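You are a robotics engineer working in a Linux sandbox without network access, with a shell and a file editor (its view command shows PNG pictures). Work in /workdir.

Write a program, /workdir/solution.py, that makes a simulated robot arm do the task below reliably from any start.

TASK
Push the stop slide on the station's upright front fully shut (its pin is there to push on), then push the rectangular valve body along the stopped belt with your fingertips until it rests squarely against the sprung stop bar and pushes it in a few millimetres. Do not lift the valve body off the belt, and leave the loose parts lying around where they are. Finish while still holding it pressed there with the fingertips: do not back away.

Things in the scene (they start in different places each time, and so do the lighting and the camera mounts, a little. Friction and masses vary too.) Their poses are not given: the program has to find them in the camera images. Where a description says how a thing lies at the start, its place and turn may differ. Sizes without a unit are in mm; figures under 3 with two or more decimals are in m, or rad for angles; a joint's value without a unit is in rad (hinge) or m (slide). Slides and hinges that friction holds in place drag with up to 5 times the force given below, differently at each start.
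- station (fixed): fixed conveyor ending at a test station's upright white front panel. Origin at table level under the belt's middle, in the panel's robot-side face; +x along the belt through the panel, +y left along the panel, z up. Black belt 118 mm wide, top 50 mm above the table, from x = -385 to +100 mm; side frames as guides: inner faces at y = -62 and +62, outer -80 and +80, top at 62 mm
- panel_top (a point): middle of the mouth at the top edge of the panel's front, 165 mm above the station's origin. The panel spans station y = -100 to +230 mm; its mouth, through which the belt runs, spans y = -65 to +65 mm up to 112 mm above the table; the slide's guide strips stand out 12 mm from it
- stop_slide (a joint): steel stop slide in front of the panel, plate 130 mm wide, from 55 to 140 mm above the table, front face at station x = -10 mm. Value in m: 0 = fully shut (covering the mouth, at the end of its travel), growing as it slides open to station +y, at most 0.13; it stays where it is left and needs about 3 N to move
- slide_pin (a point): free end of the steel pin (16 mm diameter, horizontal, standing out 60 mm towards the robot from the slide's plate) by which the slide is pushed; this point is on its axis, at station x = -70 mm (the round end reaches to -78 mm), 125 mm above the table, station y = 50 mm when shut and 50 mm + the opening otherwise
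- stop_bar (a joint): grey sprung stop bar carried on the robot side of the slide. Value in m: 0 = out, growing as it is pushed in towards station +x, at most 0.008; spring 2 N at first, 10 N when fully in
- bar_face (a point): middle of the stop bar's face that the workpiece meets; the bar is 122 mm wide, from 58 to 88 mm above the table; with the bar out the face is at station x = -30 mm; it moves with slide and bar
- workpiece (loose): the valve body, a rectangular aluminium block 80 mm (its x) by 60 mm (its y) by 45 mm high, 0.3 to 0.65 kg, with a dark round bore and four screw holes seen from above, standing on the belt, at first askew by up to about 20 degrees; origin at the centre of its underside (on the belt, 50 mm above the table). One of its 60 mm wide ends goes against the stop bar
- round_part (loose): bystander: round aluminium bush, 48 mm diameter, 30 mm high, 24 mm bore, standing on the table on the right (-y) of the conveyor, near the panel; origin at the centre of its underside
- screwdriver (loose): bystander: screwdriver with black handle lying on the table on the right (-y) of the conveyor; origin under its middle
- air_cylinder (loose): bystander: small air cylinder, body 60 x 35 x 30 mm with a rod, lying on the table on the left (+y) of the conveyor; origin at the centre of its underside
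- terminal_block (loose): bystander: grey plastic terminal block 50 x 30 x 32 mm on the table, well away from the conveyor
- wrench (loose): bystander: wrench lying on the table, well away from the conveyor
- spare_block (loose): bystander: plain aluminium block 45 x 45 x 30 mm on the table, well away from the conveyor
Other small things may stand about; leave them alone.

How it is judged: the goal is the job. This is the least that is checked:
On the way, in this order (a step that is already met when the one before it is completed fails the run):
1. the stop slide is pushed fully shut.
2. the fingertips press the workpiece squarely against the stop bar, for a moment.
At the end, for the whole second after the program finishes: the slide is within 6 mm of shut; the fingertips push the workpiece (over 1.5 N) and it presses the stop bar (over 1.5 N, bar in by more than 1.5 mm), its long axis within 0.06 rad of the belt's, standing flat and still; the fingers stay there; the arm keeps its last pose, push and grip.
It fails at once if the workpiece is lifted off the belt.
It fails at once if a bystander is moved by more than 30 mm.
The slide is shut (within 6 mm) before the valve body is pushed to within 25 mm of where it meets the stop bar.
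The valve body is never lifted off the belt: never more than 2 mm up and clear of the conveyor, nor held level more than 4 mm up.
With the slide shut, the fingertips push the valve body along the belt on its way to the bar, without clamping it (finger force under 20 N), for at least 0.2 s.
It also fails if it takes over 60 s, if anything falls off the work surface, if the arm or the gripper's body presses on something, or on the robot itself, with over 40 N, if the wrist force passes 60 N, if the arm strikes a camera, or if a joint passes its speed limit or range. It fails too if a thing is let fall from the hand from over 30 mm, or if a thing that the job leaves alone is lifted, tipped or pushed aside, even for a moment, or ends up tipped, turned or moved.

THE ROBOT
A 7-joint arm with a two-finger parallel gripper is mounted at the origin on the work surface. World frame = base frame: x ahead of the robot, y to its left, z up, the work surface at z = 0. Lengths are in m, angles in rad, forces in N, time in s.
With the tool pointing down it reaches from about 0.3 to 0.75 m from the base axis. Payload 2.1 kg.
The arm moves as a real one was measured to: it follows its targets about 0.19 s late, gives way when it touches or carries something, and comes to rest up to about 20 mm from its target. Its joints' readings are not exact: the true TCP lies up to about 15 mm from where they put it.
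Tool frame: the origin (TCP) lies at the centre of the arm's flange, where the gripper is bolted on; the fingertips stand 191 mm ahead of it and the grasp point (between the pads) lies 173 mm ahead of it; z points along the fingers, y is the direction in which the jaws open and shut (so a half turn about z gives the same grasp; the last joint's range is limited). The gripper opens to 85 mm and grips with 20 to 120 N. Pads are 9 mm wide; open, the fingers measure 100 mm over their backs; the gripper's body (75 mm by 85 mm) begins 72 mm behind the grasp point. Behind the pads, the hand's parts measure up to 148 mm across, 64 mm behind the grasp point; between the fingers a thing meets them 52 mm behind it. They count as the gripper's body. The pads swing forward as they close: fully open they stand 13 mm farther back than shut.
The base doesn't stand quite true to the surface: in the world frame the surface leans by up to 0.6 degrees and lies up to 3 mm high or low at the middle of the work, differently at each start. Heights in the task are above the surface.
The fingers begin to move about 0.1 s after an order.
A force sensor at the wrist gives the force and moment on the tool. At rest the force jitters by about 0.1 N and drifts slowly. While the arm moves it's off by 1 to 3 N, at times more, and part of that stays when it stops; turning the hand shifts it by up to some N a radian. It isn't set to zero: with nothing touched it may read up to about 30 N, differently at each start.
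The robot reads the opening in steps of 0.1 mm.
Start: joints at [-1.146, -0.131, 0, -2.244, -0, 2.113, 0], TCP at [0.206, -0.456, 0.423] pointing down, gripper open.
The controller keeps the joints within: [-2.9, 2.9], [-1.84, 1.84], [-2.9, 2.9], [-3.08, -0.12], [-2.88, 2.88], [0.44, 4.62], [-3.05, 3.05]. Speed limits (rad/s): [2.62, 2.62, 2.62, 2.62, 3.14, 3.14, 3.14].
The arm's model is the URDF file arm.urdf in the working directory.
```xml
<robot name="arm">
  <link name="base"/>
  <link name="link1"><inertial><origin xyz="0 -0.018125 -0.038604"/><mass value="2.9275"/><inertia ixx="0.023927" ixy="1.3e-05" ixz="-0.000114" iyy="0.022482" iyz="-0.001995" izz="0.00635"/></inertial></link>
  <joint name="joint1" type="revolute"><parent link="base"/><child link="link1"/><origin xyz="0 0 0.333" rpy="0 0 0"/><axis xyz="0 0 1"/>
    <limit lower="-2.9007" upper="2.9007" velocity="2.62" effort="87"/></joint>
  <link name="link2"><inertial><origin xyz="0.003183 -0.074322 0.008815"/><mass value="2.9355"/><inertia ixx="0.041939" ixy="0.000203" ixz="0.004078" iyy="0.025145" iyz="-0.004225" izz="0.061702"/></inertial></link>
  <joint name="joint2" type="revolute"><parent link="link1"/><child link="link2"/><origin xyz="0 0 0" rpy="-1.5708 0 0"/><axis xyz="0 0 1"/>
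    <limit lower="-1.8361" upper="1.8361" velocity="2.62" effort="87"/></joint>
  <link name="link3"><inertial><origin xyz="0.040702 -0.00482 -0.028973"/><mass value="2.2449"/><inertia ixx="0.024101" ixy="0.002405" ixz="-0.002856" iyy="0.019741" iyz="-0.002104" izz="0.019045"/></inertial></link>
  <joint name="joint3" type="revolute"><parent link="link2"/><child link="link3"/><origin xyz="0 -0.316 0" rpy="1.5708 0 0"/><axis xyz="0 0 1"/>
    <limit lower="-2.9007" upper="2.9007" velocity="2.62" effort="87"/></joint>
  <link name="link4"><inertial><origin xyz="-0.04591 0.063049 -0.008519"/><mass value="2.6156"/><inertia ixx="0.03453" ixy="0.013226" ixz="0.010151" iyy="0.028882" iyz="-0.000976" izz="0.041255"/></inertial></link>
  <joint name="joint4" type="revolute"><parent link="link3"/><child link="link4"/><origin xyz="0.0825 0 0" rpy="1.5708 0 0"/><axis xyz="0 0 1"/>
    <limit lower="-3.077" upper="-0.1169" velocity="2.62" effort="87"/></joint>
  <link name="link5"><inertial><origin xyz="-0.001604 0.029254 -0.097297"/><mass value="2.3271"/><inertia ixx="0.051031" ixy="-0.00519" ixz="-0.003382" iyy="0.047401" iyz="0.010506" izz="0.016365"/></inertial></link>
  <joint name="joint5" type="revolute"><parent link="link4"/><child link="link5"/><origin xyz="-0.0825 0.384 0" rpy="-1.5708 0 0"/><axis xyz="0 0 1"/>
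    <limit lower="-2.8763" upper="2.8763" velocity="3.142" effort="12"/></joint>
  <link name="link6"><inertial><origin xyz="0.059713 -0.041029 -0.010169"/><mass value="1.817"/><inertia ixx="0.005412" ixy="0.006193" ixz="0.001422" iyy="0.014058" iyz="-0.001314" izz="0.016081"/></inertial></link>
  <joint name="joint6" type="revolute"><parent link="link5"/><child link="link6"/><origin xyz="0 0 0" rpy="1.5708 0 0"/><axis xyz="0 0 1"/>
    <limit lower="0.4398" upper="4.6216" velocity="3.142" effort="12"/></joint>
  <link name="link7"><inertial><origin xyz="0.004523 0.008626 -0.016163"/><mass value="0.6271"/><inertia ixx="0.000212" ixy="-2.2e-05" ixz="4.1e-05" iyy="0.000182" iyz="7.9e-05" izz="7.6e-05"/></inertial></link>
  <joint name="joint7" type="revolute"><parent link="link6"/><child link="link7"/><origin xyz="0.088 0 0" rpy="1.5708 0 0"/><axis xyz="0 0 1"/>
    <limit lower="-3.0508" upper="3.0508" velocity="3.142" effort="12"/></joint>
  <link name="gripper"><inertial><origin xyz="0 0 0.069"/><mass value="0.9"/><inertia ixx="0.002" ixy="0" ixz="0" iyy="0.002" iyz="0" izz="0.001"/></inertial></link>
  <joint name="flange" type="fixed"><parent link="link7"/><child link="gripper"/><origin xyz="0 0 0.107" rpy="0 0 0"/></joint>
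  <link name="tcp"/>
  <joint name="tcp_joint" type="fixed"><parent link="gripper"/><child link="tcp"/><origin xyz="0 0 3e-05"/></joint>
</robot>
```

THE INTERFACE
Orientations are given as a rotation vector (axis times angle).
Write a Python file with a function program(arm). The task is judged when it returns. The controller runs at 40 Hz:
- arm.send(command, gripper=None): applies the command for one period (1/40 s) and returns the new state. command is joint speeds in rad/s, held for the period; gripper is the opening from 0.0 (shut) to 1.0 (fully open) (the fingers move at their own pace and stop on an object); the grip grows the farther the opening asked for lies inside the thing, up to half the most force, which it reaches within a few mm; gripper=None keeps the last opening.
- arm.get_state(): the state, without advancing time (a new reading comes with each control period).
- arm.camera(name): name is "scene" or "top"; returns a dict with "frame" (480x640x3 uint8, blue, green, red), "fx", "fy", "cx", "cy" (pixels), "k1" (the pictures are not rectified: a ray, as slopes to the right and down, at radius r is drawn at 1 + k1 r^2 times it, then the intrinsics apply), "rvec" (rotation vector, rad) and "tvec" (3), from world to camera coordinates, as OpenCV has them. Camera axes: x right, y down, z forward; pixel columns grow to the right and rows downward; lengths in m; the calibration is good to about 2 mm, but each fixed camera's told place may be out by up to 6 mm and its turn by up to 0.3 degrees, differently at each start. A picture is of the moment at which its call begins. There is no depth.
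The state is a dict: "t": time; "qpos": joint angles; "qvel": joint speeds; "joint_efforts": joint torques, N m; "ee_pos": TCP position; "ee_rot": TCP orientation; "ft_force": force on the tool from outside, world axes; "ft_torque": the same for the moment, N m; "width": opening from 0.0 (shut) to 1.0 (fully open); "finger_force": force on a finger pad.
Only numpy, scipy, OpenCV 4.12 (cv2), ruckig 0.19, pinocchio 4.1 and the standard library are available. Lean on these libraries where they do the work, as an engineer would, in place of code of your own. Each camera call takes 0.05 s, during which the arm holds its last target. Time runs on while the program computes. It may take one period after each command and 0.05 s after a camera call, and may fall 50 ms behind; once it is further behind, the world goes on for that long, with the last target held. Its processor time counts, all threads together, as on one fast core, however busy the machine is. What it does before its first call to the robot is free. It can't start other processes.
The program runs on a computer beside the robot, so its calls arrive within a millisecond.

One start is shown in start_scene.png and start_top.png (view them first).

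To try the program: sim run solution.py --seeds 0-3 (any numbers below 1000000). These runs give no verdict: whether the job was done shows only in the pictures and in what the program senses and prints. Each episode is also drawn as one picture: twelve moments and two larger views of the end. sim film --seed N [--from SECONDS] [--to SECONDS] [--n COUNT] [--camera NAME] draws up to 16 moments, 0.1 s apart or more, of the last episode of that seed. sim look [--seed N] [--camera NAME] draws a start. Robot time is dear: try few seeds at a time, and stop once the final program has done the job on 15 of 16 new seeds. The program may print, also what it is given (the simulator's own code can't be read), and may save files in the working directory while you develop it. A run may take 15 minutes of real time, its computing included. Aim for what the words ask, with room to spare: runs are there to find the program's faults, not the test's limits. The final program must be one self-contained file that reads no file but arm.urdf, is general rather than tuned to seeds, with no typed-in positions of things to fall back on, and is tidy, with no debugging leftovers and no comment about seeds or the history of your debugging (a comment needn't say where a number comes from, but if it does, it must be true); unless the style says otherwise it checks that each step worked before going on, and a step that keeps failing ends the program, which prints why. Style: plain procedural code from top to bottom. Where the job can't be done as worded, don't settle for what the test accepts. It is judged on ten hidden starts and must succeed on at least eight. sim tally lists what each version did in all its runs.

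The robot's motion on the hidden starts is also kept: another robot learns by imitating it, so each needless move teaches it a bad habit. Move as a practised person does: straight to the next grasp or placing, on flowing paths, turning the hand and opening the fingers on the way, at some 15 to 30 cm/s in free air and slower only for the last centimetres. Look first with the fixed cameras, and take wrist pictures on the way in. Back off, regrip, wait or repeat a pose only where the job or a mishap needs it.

View /workdir/start_scene.png

View /workdir/start_top.png

```bash
cd /workdir; ls -la; sim --help; sim run --help; sim look --help; nproc; python3 -c "import matplotlib"
```

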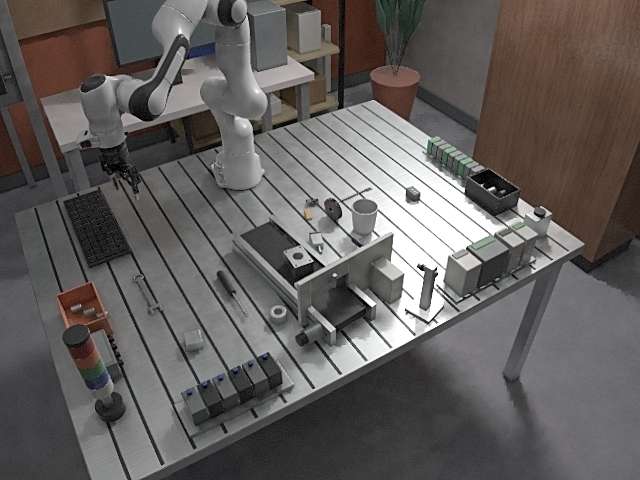

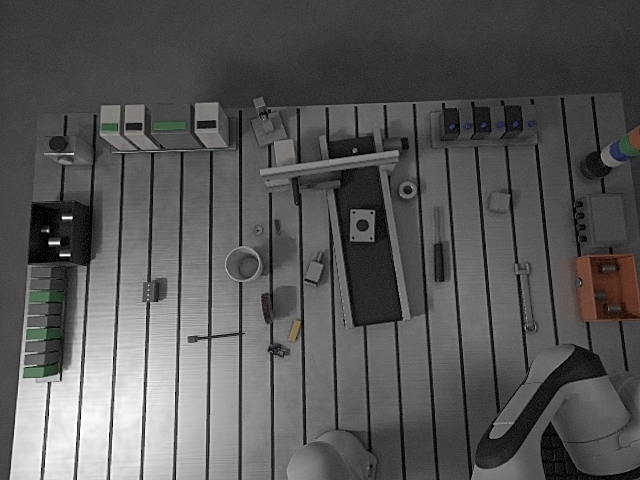

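```text
total 924
drwxr-xr-x  3 agent agent   4096 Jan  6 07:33 .
drwxr-xr-x 23 root  root    4096 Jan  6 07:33 ..
-rw-r--r--  1 agent agent   3547 Jan  1  1970 arm.urdf
drwxr-xr-x  2 agent agent   4096 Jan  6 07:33 pics
-rw-r--r--  1 agent agent 481298 Jan  1  1970 start_scene.png
-rw-r--r--  1 agent agent 442542 Jan  1  1970 start_top.png
usage: sim [-h] {run,look,film,tally} ...

positional arguments:
  {run,look,film,tally}

options:
  -h, --help            show this help message and exit
usage: sim run [-h] [--seeds SEEDS] [--film] program

positional arguments:
  program

options:
  -h, --help     show this help message and exit
  --seeds SEEDS
  --film
usage: sim look [-h] [--seed SEED] [--camera CAMERA]

options:
  -h, --help       show this help message and exit
  --seed SEED
  --camera CAMERA
4
Traceback (most recent call last):
  File "<string>", line 1, in <module>
    import matplotlib
ModuleNotFoundError: No module named 'matplotlib'
```

```bash
cd /workdir; mkdir -p data; cat > grab.py <<'E'
import pickle,time,numpy as np
def program(arm):
    d={'top':[arm.camera('top') for _ in range(3)],'scene':[arm.camera('scene') for _ in range(3)],'s':arm.get_state()}
    for n in('top','scene'):
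        print(n,{k:np.round(v,4) for k,v in d[n][0].items() if k!='frame'})
    print(d['s'])
    pickle.dump(d,open('data/g_%d.pkl'%time.time_ns(),'wb'))
E
time sim run grab.py --seeds 0-5; ls -la data pics; sim tally
```

```text
seed 0: ran (1.6 s)
  peaks (forces smoothed over 0.04 s; joint_speed as a share of its limit): {'wrist_N': 0.08, 'joint_speed': 0.0}
  printed:
    top {'fx': np.float64(476.8591), 'fy': np.float64(476.8591), 'cx': np.float64(329.7521), 'cy': np.float64(240.0926), 'k1': np.float64(0.0405), 'rvec': array([ 2.1189, -2.1352,  0.186 ]), 'tvec': array([-0.0174,  0.5476,  1.1664])}
    scene {'fx': np.float64(555.2981), 'fy': np.float64(555.2981), 'cx': np.float64(318.642), 'cy': np.float64(236.1537), 'k1': np.float64(-0.1347), 'rvec': array([ 2.0305,  1.1534, -0.521 ]), 'tvec': array([-0.2661, -0.2033,  2.0621])}
    {'t': 0.3, 'qpos': array([-1.14599811e+00, -1.28093351e-01,  1.29316748e-06, -2.24843515e+00,
           -1.45802571e-06,  2.11211399e+00, -6.07214361e-07]), 'qvel': array([-4.60969581e-04, -7.22810898e-04, -5.42491519e-04, -2.35758440e-05,
           -3.63293003e-05,  2.61929921e-04,  9.07122012e-04]), 'joint_efforts': array([-4.57848330e-02, -2.71988139e+01, -1.70102945e-01,  2.40531622e+01,
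            6.91330212e-01,  2.65466461e+00, -7.53878715e-03]), 'ee_pos': array([ 0.20570797, -0.45476255,  0.41899329]), 'ee_rot': array([-2.63605296,  1.70079726,  0.01084572]), 'ft_force': array([  5.64066909,  10.9852382 , -18.36961073]), 'ft_torque': array([ 0.32820663, -0.02138253,  0.10000957]), 'finger_force': 0.0, 'width': 1.0003278688524588}
seed 1: ran (1.6 s)
  peaks (forces smoothed over 0.04 s; joint_speed as a share of its limit): {'wrist_N': 0.04, 'joint_speed': 0.0}
  printed:
    top {'fx': np.float64(476.8591), 'fy': np.float64(476.8591), 'cx': np.float64(329.7521), 'cy': np.float64(240.0926), 'k1': np.float64(0.0405), 'rvec': array([ 2.1058, -2.1488,  0.1876]), 'tvec': array([0.0048, 0.5442, 1.1871])}
    scene {'fx': np.float64(555.2981), 'fy': np.float64(555.2981), 'cx': np.float64(318.642), 'cy': np.float64(236.1537), 'k1': np.float64(-0.1347), 'rvec': array([ 2.0198,  1.124 , -0.5299]), 'tvec': array([-0.2804, -0.1974,  2.0487])}
    {'t': 0.3, 'qpos': array([-1.14600052e+00, -1.28100107e-01,  1.62189936e-06, -2.24844065e+00,
           -1.28583802e-06,  2.11211349e+00,  2.64003797e-07]), 'qvel': array([ 1.21943713e-03,  4.99724866e-05,  5.04397440e-04,  2.83086339e-04,
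            7.15496826e-04,  5.27213582e-04, -9.22352163e-04]), 'joint_efforts': array([ 2.02992115e-01, -2.72633948e+01,  1.18400992e-01,  2.40259263e+01,
            6.92132873e-01,  2.65060766e+00,  2.59498375e-03]), 'ee_pos': array([ 0.20570622, -0.45476121,  0.4189941 ]), 'ee_rot': array([-2.63605063,  1.70080145,  0.01084464]), 'ft_force': array([  1.47973582, -10.57601633,  -4.80059982]), 'ft_torque': array([ 0.01599498, -0.00559494, -0.00078514]), 'finger_force': 0.0, 'width': 1.0003278688524588}
seed 2: ran (1.6 s)
  peaks (forces smoothed over 0.04 s; joint_speed as a share of its limit): {'wrist_N': 0.06, 'joint_speed': 0.0}
  printed:
    top {'fx': np.float64(476.8591), 'fy': np.float64(476.8591), 'cx': np.float64(329.7521), 'cy': np.float64(240.0926), 'k1': np.float64(0.0405), 'rvec': array([ 2.1514, -2.1167,  0.2168]), 'tvec': array([-0.0299,  0.5496,  1.187 ])}
    scene {'fx': np.float64(555.2981), 'fy': np.float64(555.2981), 'cx': np.float64(318.642), 'cy': np.float64(236.1537), 'k1': np.float64(-0.1347), 'rvec': array([ 2.0411,  1.1448, -0.5398]), 'tvec': array([-0.2605, -0.2206,  2.0635])}
    {'t': 0.3, 'qpos': array([-1.14600372e+00, -1.28093051e-01,  1.13058674e-06, -2.24843506e+00,
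           -7.30717547e-07,  2.11211478e+00, -6.23070229e-07]), 'qvel': array([ 5.28123333e-04, -6.11298054e-04, -1.30163737e-03, -3.34142813e-04,
           -9.01407161e-04,  7.61619304e-04,  4.04252095e-05]), 'joint_efforts': array([-1.14980767e-01, -2.71949252e+01, -2.40090333e-01,  2.40445272e+01,
            6.79289392e-01,  2.65345346e+00, -6.71679038e-03]), 'ee_pos': array([ 0.20570542, -0.45476385,  0.41899325]), 'ee_rot': array([-2.63604754,  1.70080521,  0.01084439]), 'ft_force': array([ -0.33850953,  -4.13313125, -15.81728882]), 'ft_torque': array([ 0.10731819, -0.23120686,  0.05555935]), 'finger_force': 0.0, 'width': 1.0003278688524588}
seed 3: ran (1.6 s)
  peaks (forces smoothed over 0.04 s; joint_speed as a share of its limit): {'wrist_N': 0.05, 'joint_speed': 0.0}
  printed:
    top {'fx': np.float64(476.8591), 'fy': np.float64(476.8591), 'cx': np.float64(329.7521), 'cy': np.float64(240.0926), 'k1': np.float64(0.0405), 'rvec': array([ 2.1561, -2.1081,  0.1603]), 'tvec': array([-0.0063,  0.5257,  1.1963])}
    scene {'fx': np.float64(555.2981), 'fy': np.float64(555.2981), 'cx': np.float64(318.642), 'cy': np.float64(236.1537), 'k1': np.float64(-0.1347), 'rvec': array([ 2.0417,  1.1573, -0.5227]), 'tvec': array([-0.2559, -0.2335,  2.0641])}
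    {'t': 0.3, 'qpos': array([-1.14599958e+00, -1.28119441e-01,  5.40445271e-07, -2.24845184e+00,
           -5.75805029e-07,  2.11211007e+00, -7.92040722e-07]), 'qvel': array([-6.31987085e-05, -6.08707940e-04,  1.05307862e-03, -1.14291587e-03,
            4.22829474e-04, -1.36600225e-04,  1.61668567e-03]), 'joint_efforts': array([-2.66751894e-01, -2.73752450e+01, -3.96903902e-01,  2.39952063e+01,
            6.77818487e-01,  2.64474933e+00, -2.18700097e-04]), 'ee_pos': array([ 0.20570425, -0.45475695,  0.41899834]), 'ee_rot': array([-2.63605275,  1.70080177,  0.01083777]), 'ft_force': array([5.11379041, 0.10677426, 0.49802436]), 'ft_torque': array([ 0.00374322, -0.06584338,  0.03443924]), 'finger_force': 0.0, 'width': 1.0003278688524588}
seed 4: ran (1.6 s)
  peaks (forces smoothed over 0.04 s; joint_speed as a share of its limit): {'wrist_N': 0.05, 'joint_speed': 0.0}
  printed:
    top {'fx': np.float64(476.8591), 'fy': np.float64(476.8591), 'cx': np.float64(329.7521), 'cy': np.float64(240.0926), 'k1': np.float64(0.0405), 'rvec': array([ 2.1317, -2.1091,  0.1797]), 'tvec': array([-0.0068,  0.5479,  1.1915])}
    scene {'fx': np.float64(555.2981), 'fy': np.float64(555.2981), 'cx': np.float64(318.642), 'cy': np.float64(236.1537), 'k1': np.float64(-0.1347), 'rvec': array([ 2.0229,  1.1405, -0.5548]), 'tvec': array([-0.2672, -0.1757,  2.0662])}
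    {'t': 0.3, 'qpos': array([-1.14600011e+00, -1.28109775e-01,  1.13914265e-06, -2.24844448e+00,
           -1.29023831e-06,  2.11211115e+00, -1.59123054e-06]), 'qvel': array([ 1.76582206e-04, -8.78192326e-05, -2.43222498e-04,  1.04760914e-03,
            1.02989984e-04, -9.16332124e-04,  1.42272208e-03]), 'joint_efforts': array([ 1.61445046e-01, -2.73117691e+01,  6.97911627e-02,  2.40137235e+01,
            6.87927739e-01,  2.65106154e+00, -8.42901791e-03]), 'ee_pos': array([ 0.20570537, -0.45475941,  0.41899697]), 'ee_rot': array([-2.63605372,  1.7008001 ,  0.01083997]), 'ft_force': array([-12.77677242,  -1.33255564,  -3.882123  ]), 'ft_torque': array([-0.0617384 ,  0.35554053,  0.098878  ]), 'finger_force': 0.0, 'width': 1.0003278688524588}
seed 5: ran (1.6 s)
  peaks (forces smoothed over 0.04 s; joint_speed as a share of its limit): {'wrist_N': 0.04, 'joint_speed': 0.0}
  printed:
    top {'fx': np.float64(476.8591), 'fy': np.float64(476.8591), 'cx': np.float64(329.7521), 'cy': np.float64(240.0926), 'k1': np.float64(0.0405), 'rvec': array([ 2.1185, -2.1513,  0.1957]), 'tvec': array([-0.0108,  0.5368,  1.1784])}
    scene {'fx': np.float64(555.2981), 'fy': np.float64(555.2981), 'cx': np.float64(318.642), 'cy': np.float64(236.1537), 'k1': np.float64(-0.1347), 'rvec': array([ 2.0147,  1.1597, -0.5118]), 'tvec': array([-0.2643, -0.2146,  2.0598])}
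    {'t': 0.3, 'qpos': array([-1.14599949e+00, -1.28084093e-01, -5.72552634e-07, -2.24842758e+00,
            1.32036444e-07,  2.11211721e+00, -1.36896739e-06]), 'qvel': array([ 6.62171483e-04,  5.37669456e-04,  7.73555604e-04, -3.60530036e-04,
           -2.03401878e-03, -3.40970816e-05,  4.22811366e-04]), 'joint_efforts': array([-9.11779730e-02, -2.71296544e+01, -2.01218728e-01,  2.40642646e+01,
            6.92412152e-01,  2.67166404e+00, -1.41019668e-02]), 'ee_pos': array([ 0.20570776, -0.45476588,  0.41899242]), 'ee_rot': array([-2.63604972,  1.70080133,  0.01084233]), 'ft_force': array([  2.56520019, -12.94828868,  -2.5353996 ]), 'ft_torque': array([-0.8609715 , -0.09979499, -0.36311627]), 'finger_force': 0.0, 'width': 1.0003278688524588}
6 run
data:
total 32432
drwxr-xr-x 2 agent agent    4096 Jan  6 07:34 .
drwxr-xr-x 4 agent agent    4096 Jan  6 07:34 ..
-rw-r--r-- 1 agent agent 5531744 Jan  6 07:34 g_1799220863129425616.pkl
-rw-r--r-- 1 agent agent 5531744 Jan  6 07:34 g_1799220863143219326.pkl
-rw-r--r-- 1 agent agent 5531744 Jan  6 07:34 g_1799220863164117754.pkl
-rw-r--r-- 1 agent agent 5531744 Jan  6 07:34 g_1799220863185356463.pkl
-rw-r--r-- 1 agent agent 5531744 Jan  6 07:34 g_1799220868743436142.pkl
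-rw-r--r-- 1 agent agent 5531744 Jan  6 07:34 g_1799220868793858449.pkl

pics:
total 8
drwxr-xr-x 2 agent agent 4096 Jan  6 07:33 .
drwxr-xr-x 4 agent agent 4096 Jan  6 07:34 ..
version 1, grab.py: 6 runs, on seeds 0-5; peak wrist force 0 N, highest fall 0 mm, largest shift of a thing to be left alone 0 mm
The program as it stands hasn't run.

real	0m13.219s
user	0m0.036s
sys	0m0.008s
```

```bash
cd /workdir; cat > view.py <<'E'
import pickle,glob,cv2,numpy as np
D=[pickle.load(open(f,'rb')) for f in sorted(glob.glob('data/g_*.pkl'))]
for n,box in(('top',(220,100,460,360)),('scene',(200,170,440,370))):
    ims=[]
    for d in D:
        im=np.mean([c['frame'] for c in d[n]],0).astype(np.uint8)
        ims.append(cv2.resize(im[box[1]:box[3],box[0]:box[2]],None,fx=2.7,fy=2.7,interpolation=cv2.INTER_CUBIC))
        c=d[n][0];R=cv2.Rodrigues(c['rvec'])[0];print(n,-R.T@c['tvec'],np.std(c['frame'].astype(float)-d[n][1]['frame']))
    cv2.imwrite(n+'_m.png',np.vstack([np.hstack(ims[:3]),np.hstack(ims[3:6])]))
E
python3 view.py
```

View /workdir/top_m.png

View /workdir/scene_m.png

```text
top [3.24275658e-01 1.10399103e-03 1.26759379e+00] 3.376818513402703
top [ 0.32554697 -0.00636091  1.26471547] 2.941221228187506
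top [ 0.33279799 -0.02455456  1.24471811] 3.9825239195567317
top [ 0.32695879 -0.01054455  1.26507358] 3.2718516904391572
top [ 0.32359001 -0.01791798  1.27074514] 3.24668066332837
top [ 0.32526209 -0.00598442  1.25343724] 3.4536907119780103
scene [ 1.60508738 -0.6509433   1.17234078] 3.0366447895332263
scene [ 1.60013553 -0.66974062  1.14270294] 2.8031456228286955
scene [ 1.58805792 -0.65558077  1.18860845] 3.202135749450576
scene [ 1.59466625 -0.66163536  1.18317469] 2.9301521681799465
scene [ 1.61085745 -0.63108158  1.17412069] 3.0472831351828953
scene [ 1.59439514 -0.67123279  1.16885387] 2.9944694061070485
```

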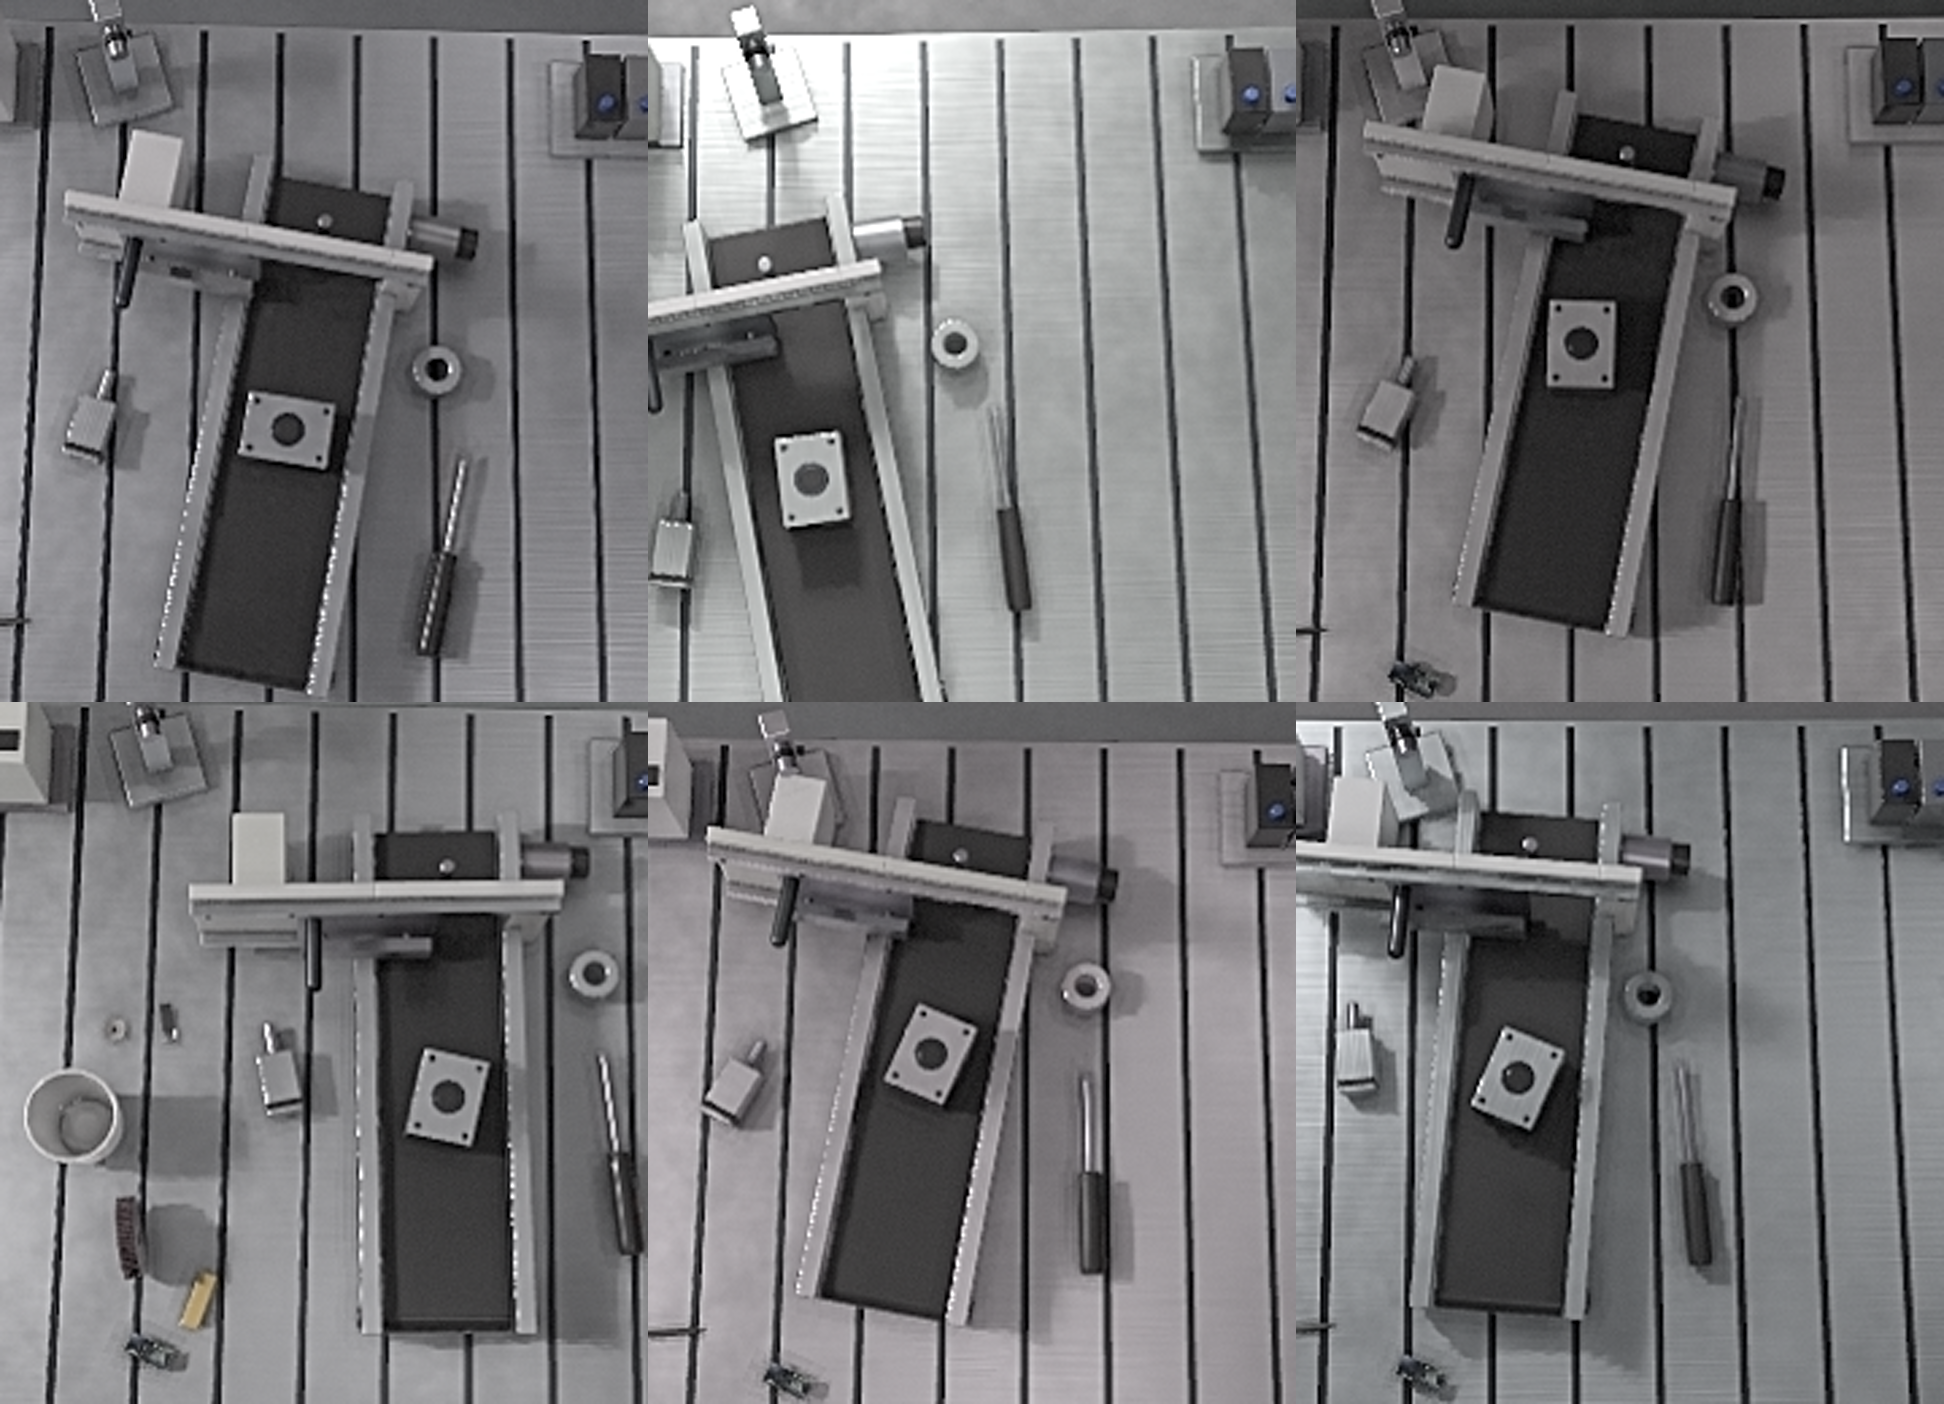

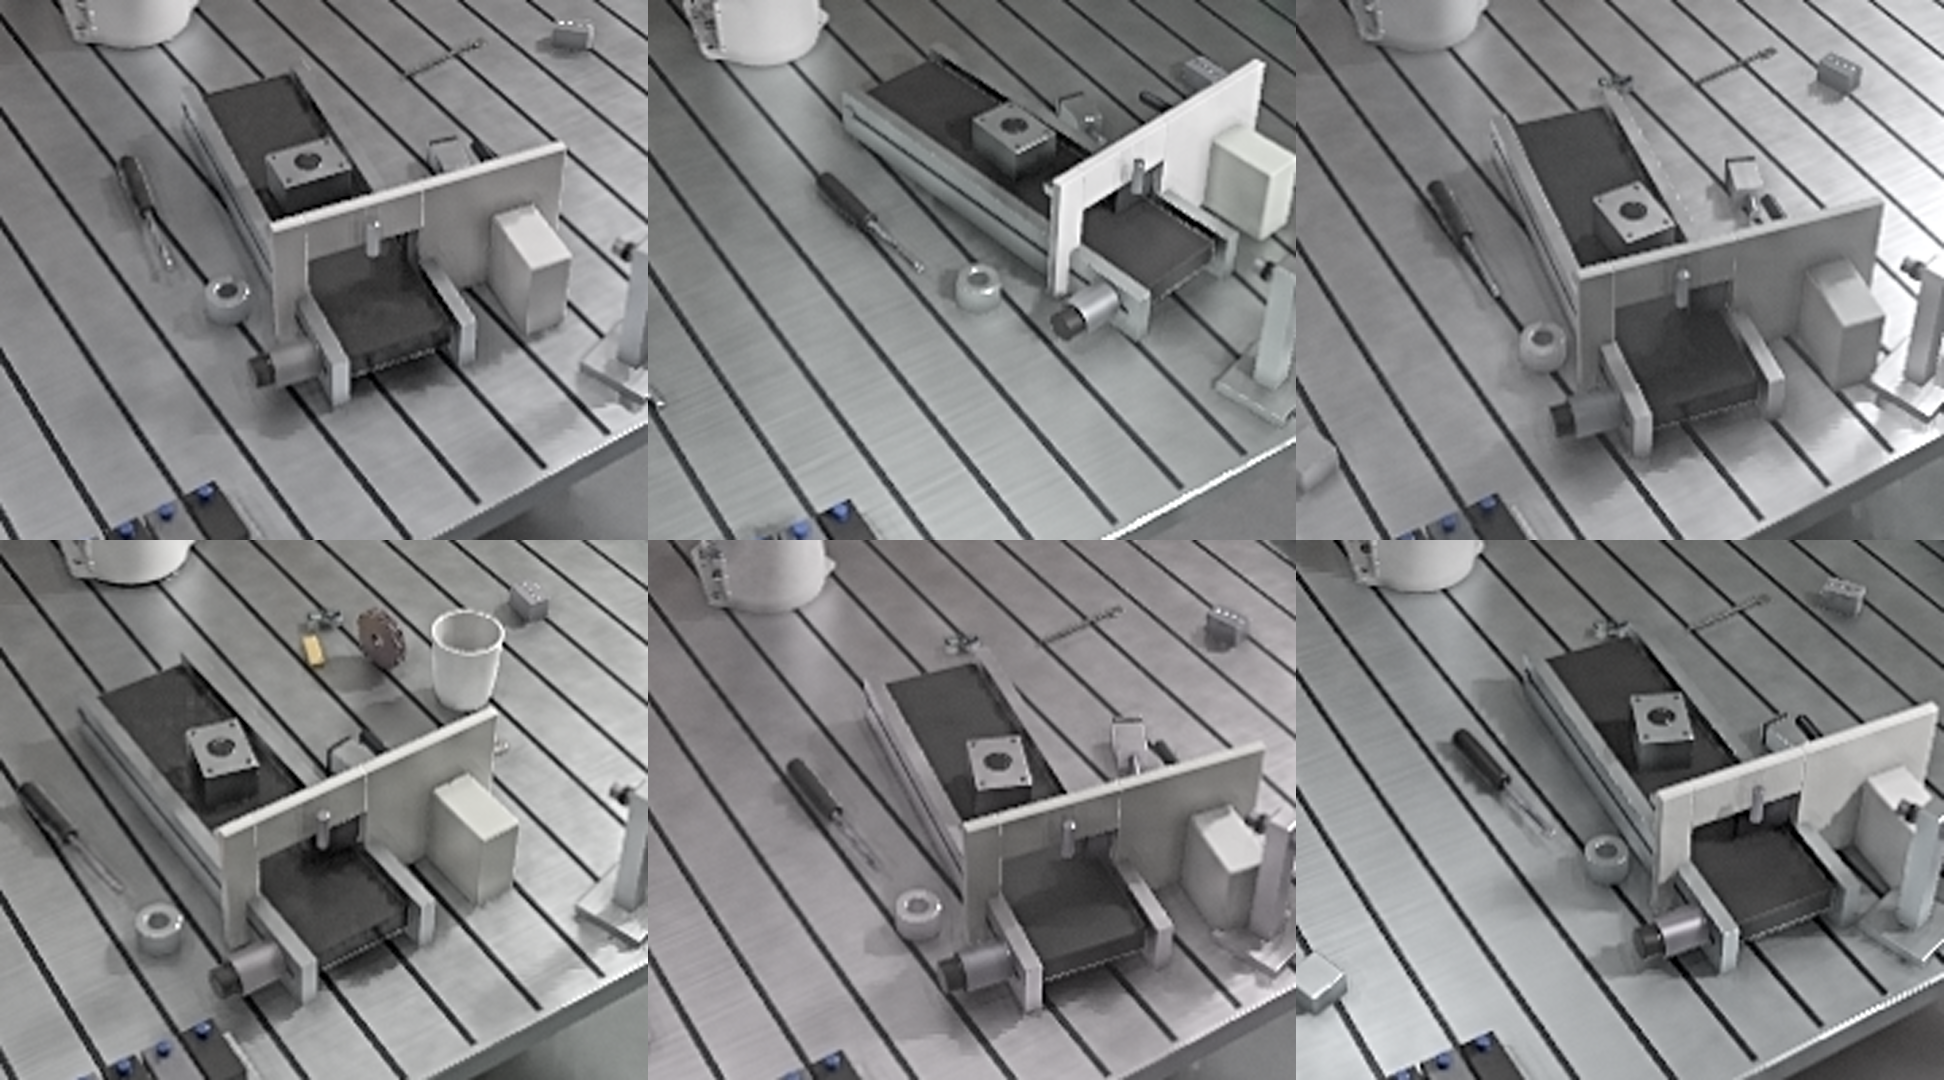

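```bash
cd /workdir; sim look --seed 6 --camera top; ls pics; time (for s in $(seq 7 45); do sim look --seed $s --camera top >/dev/null; done); ls pics | head -5; sim tally
```

```text
picture: /workdir/pics/look_1.png
look_1.png
look_1.png
look_10.png
look_11.png
look_12.png
look_13.png
version 1, grab.py: 6 runs, on seeds 0-5; peak wrist force 0 N, highest fall 0 mm, largest shift of a thing to be left alone 0 mm
The program as it stands hasn't run.

real	1m39.554s
user	0m1.205s
sys	0m0.275s
```

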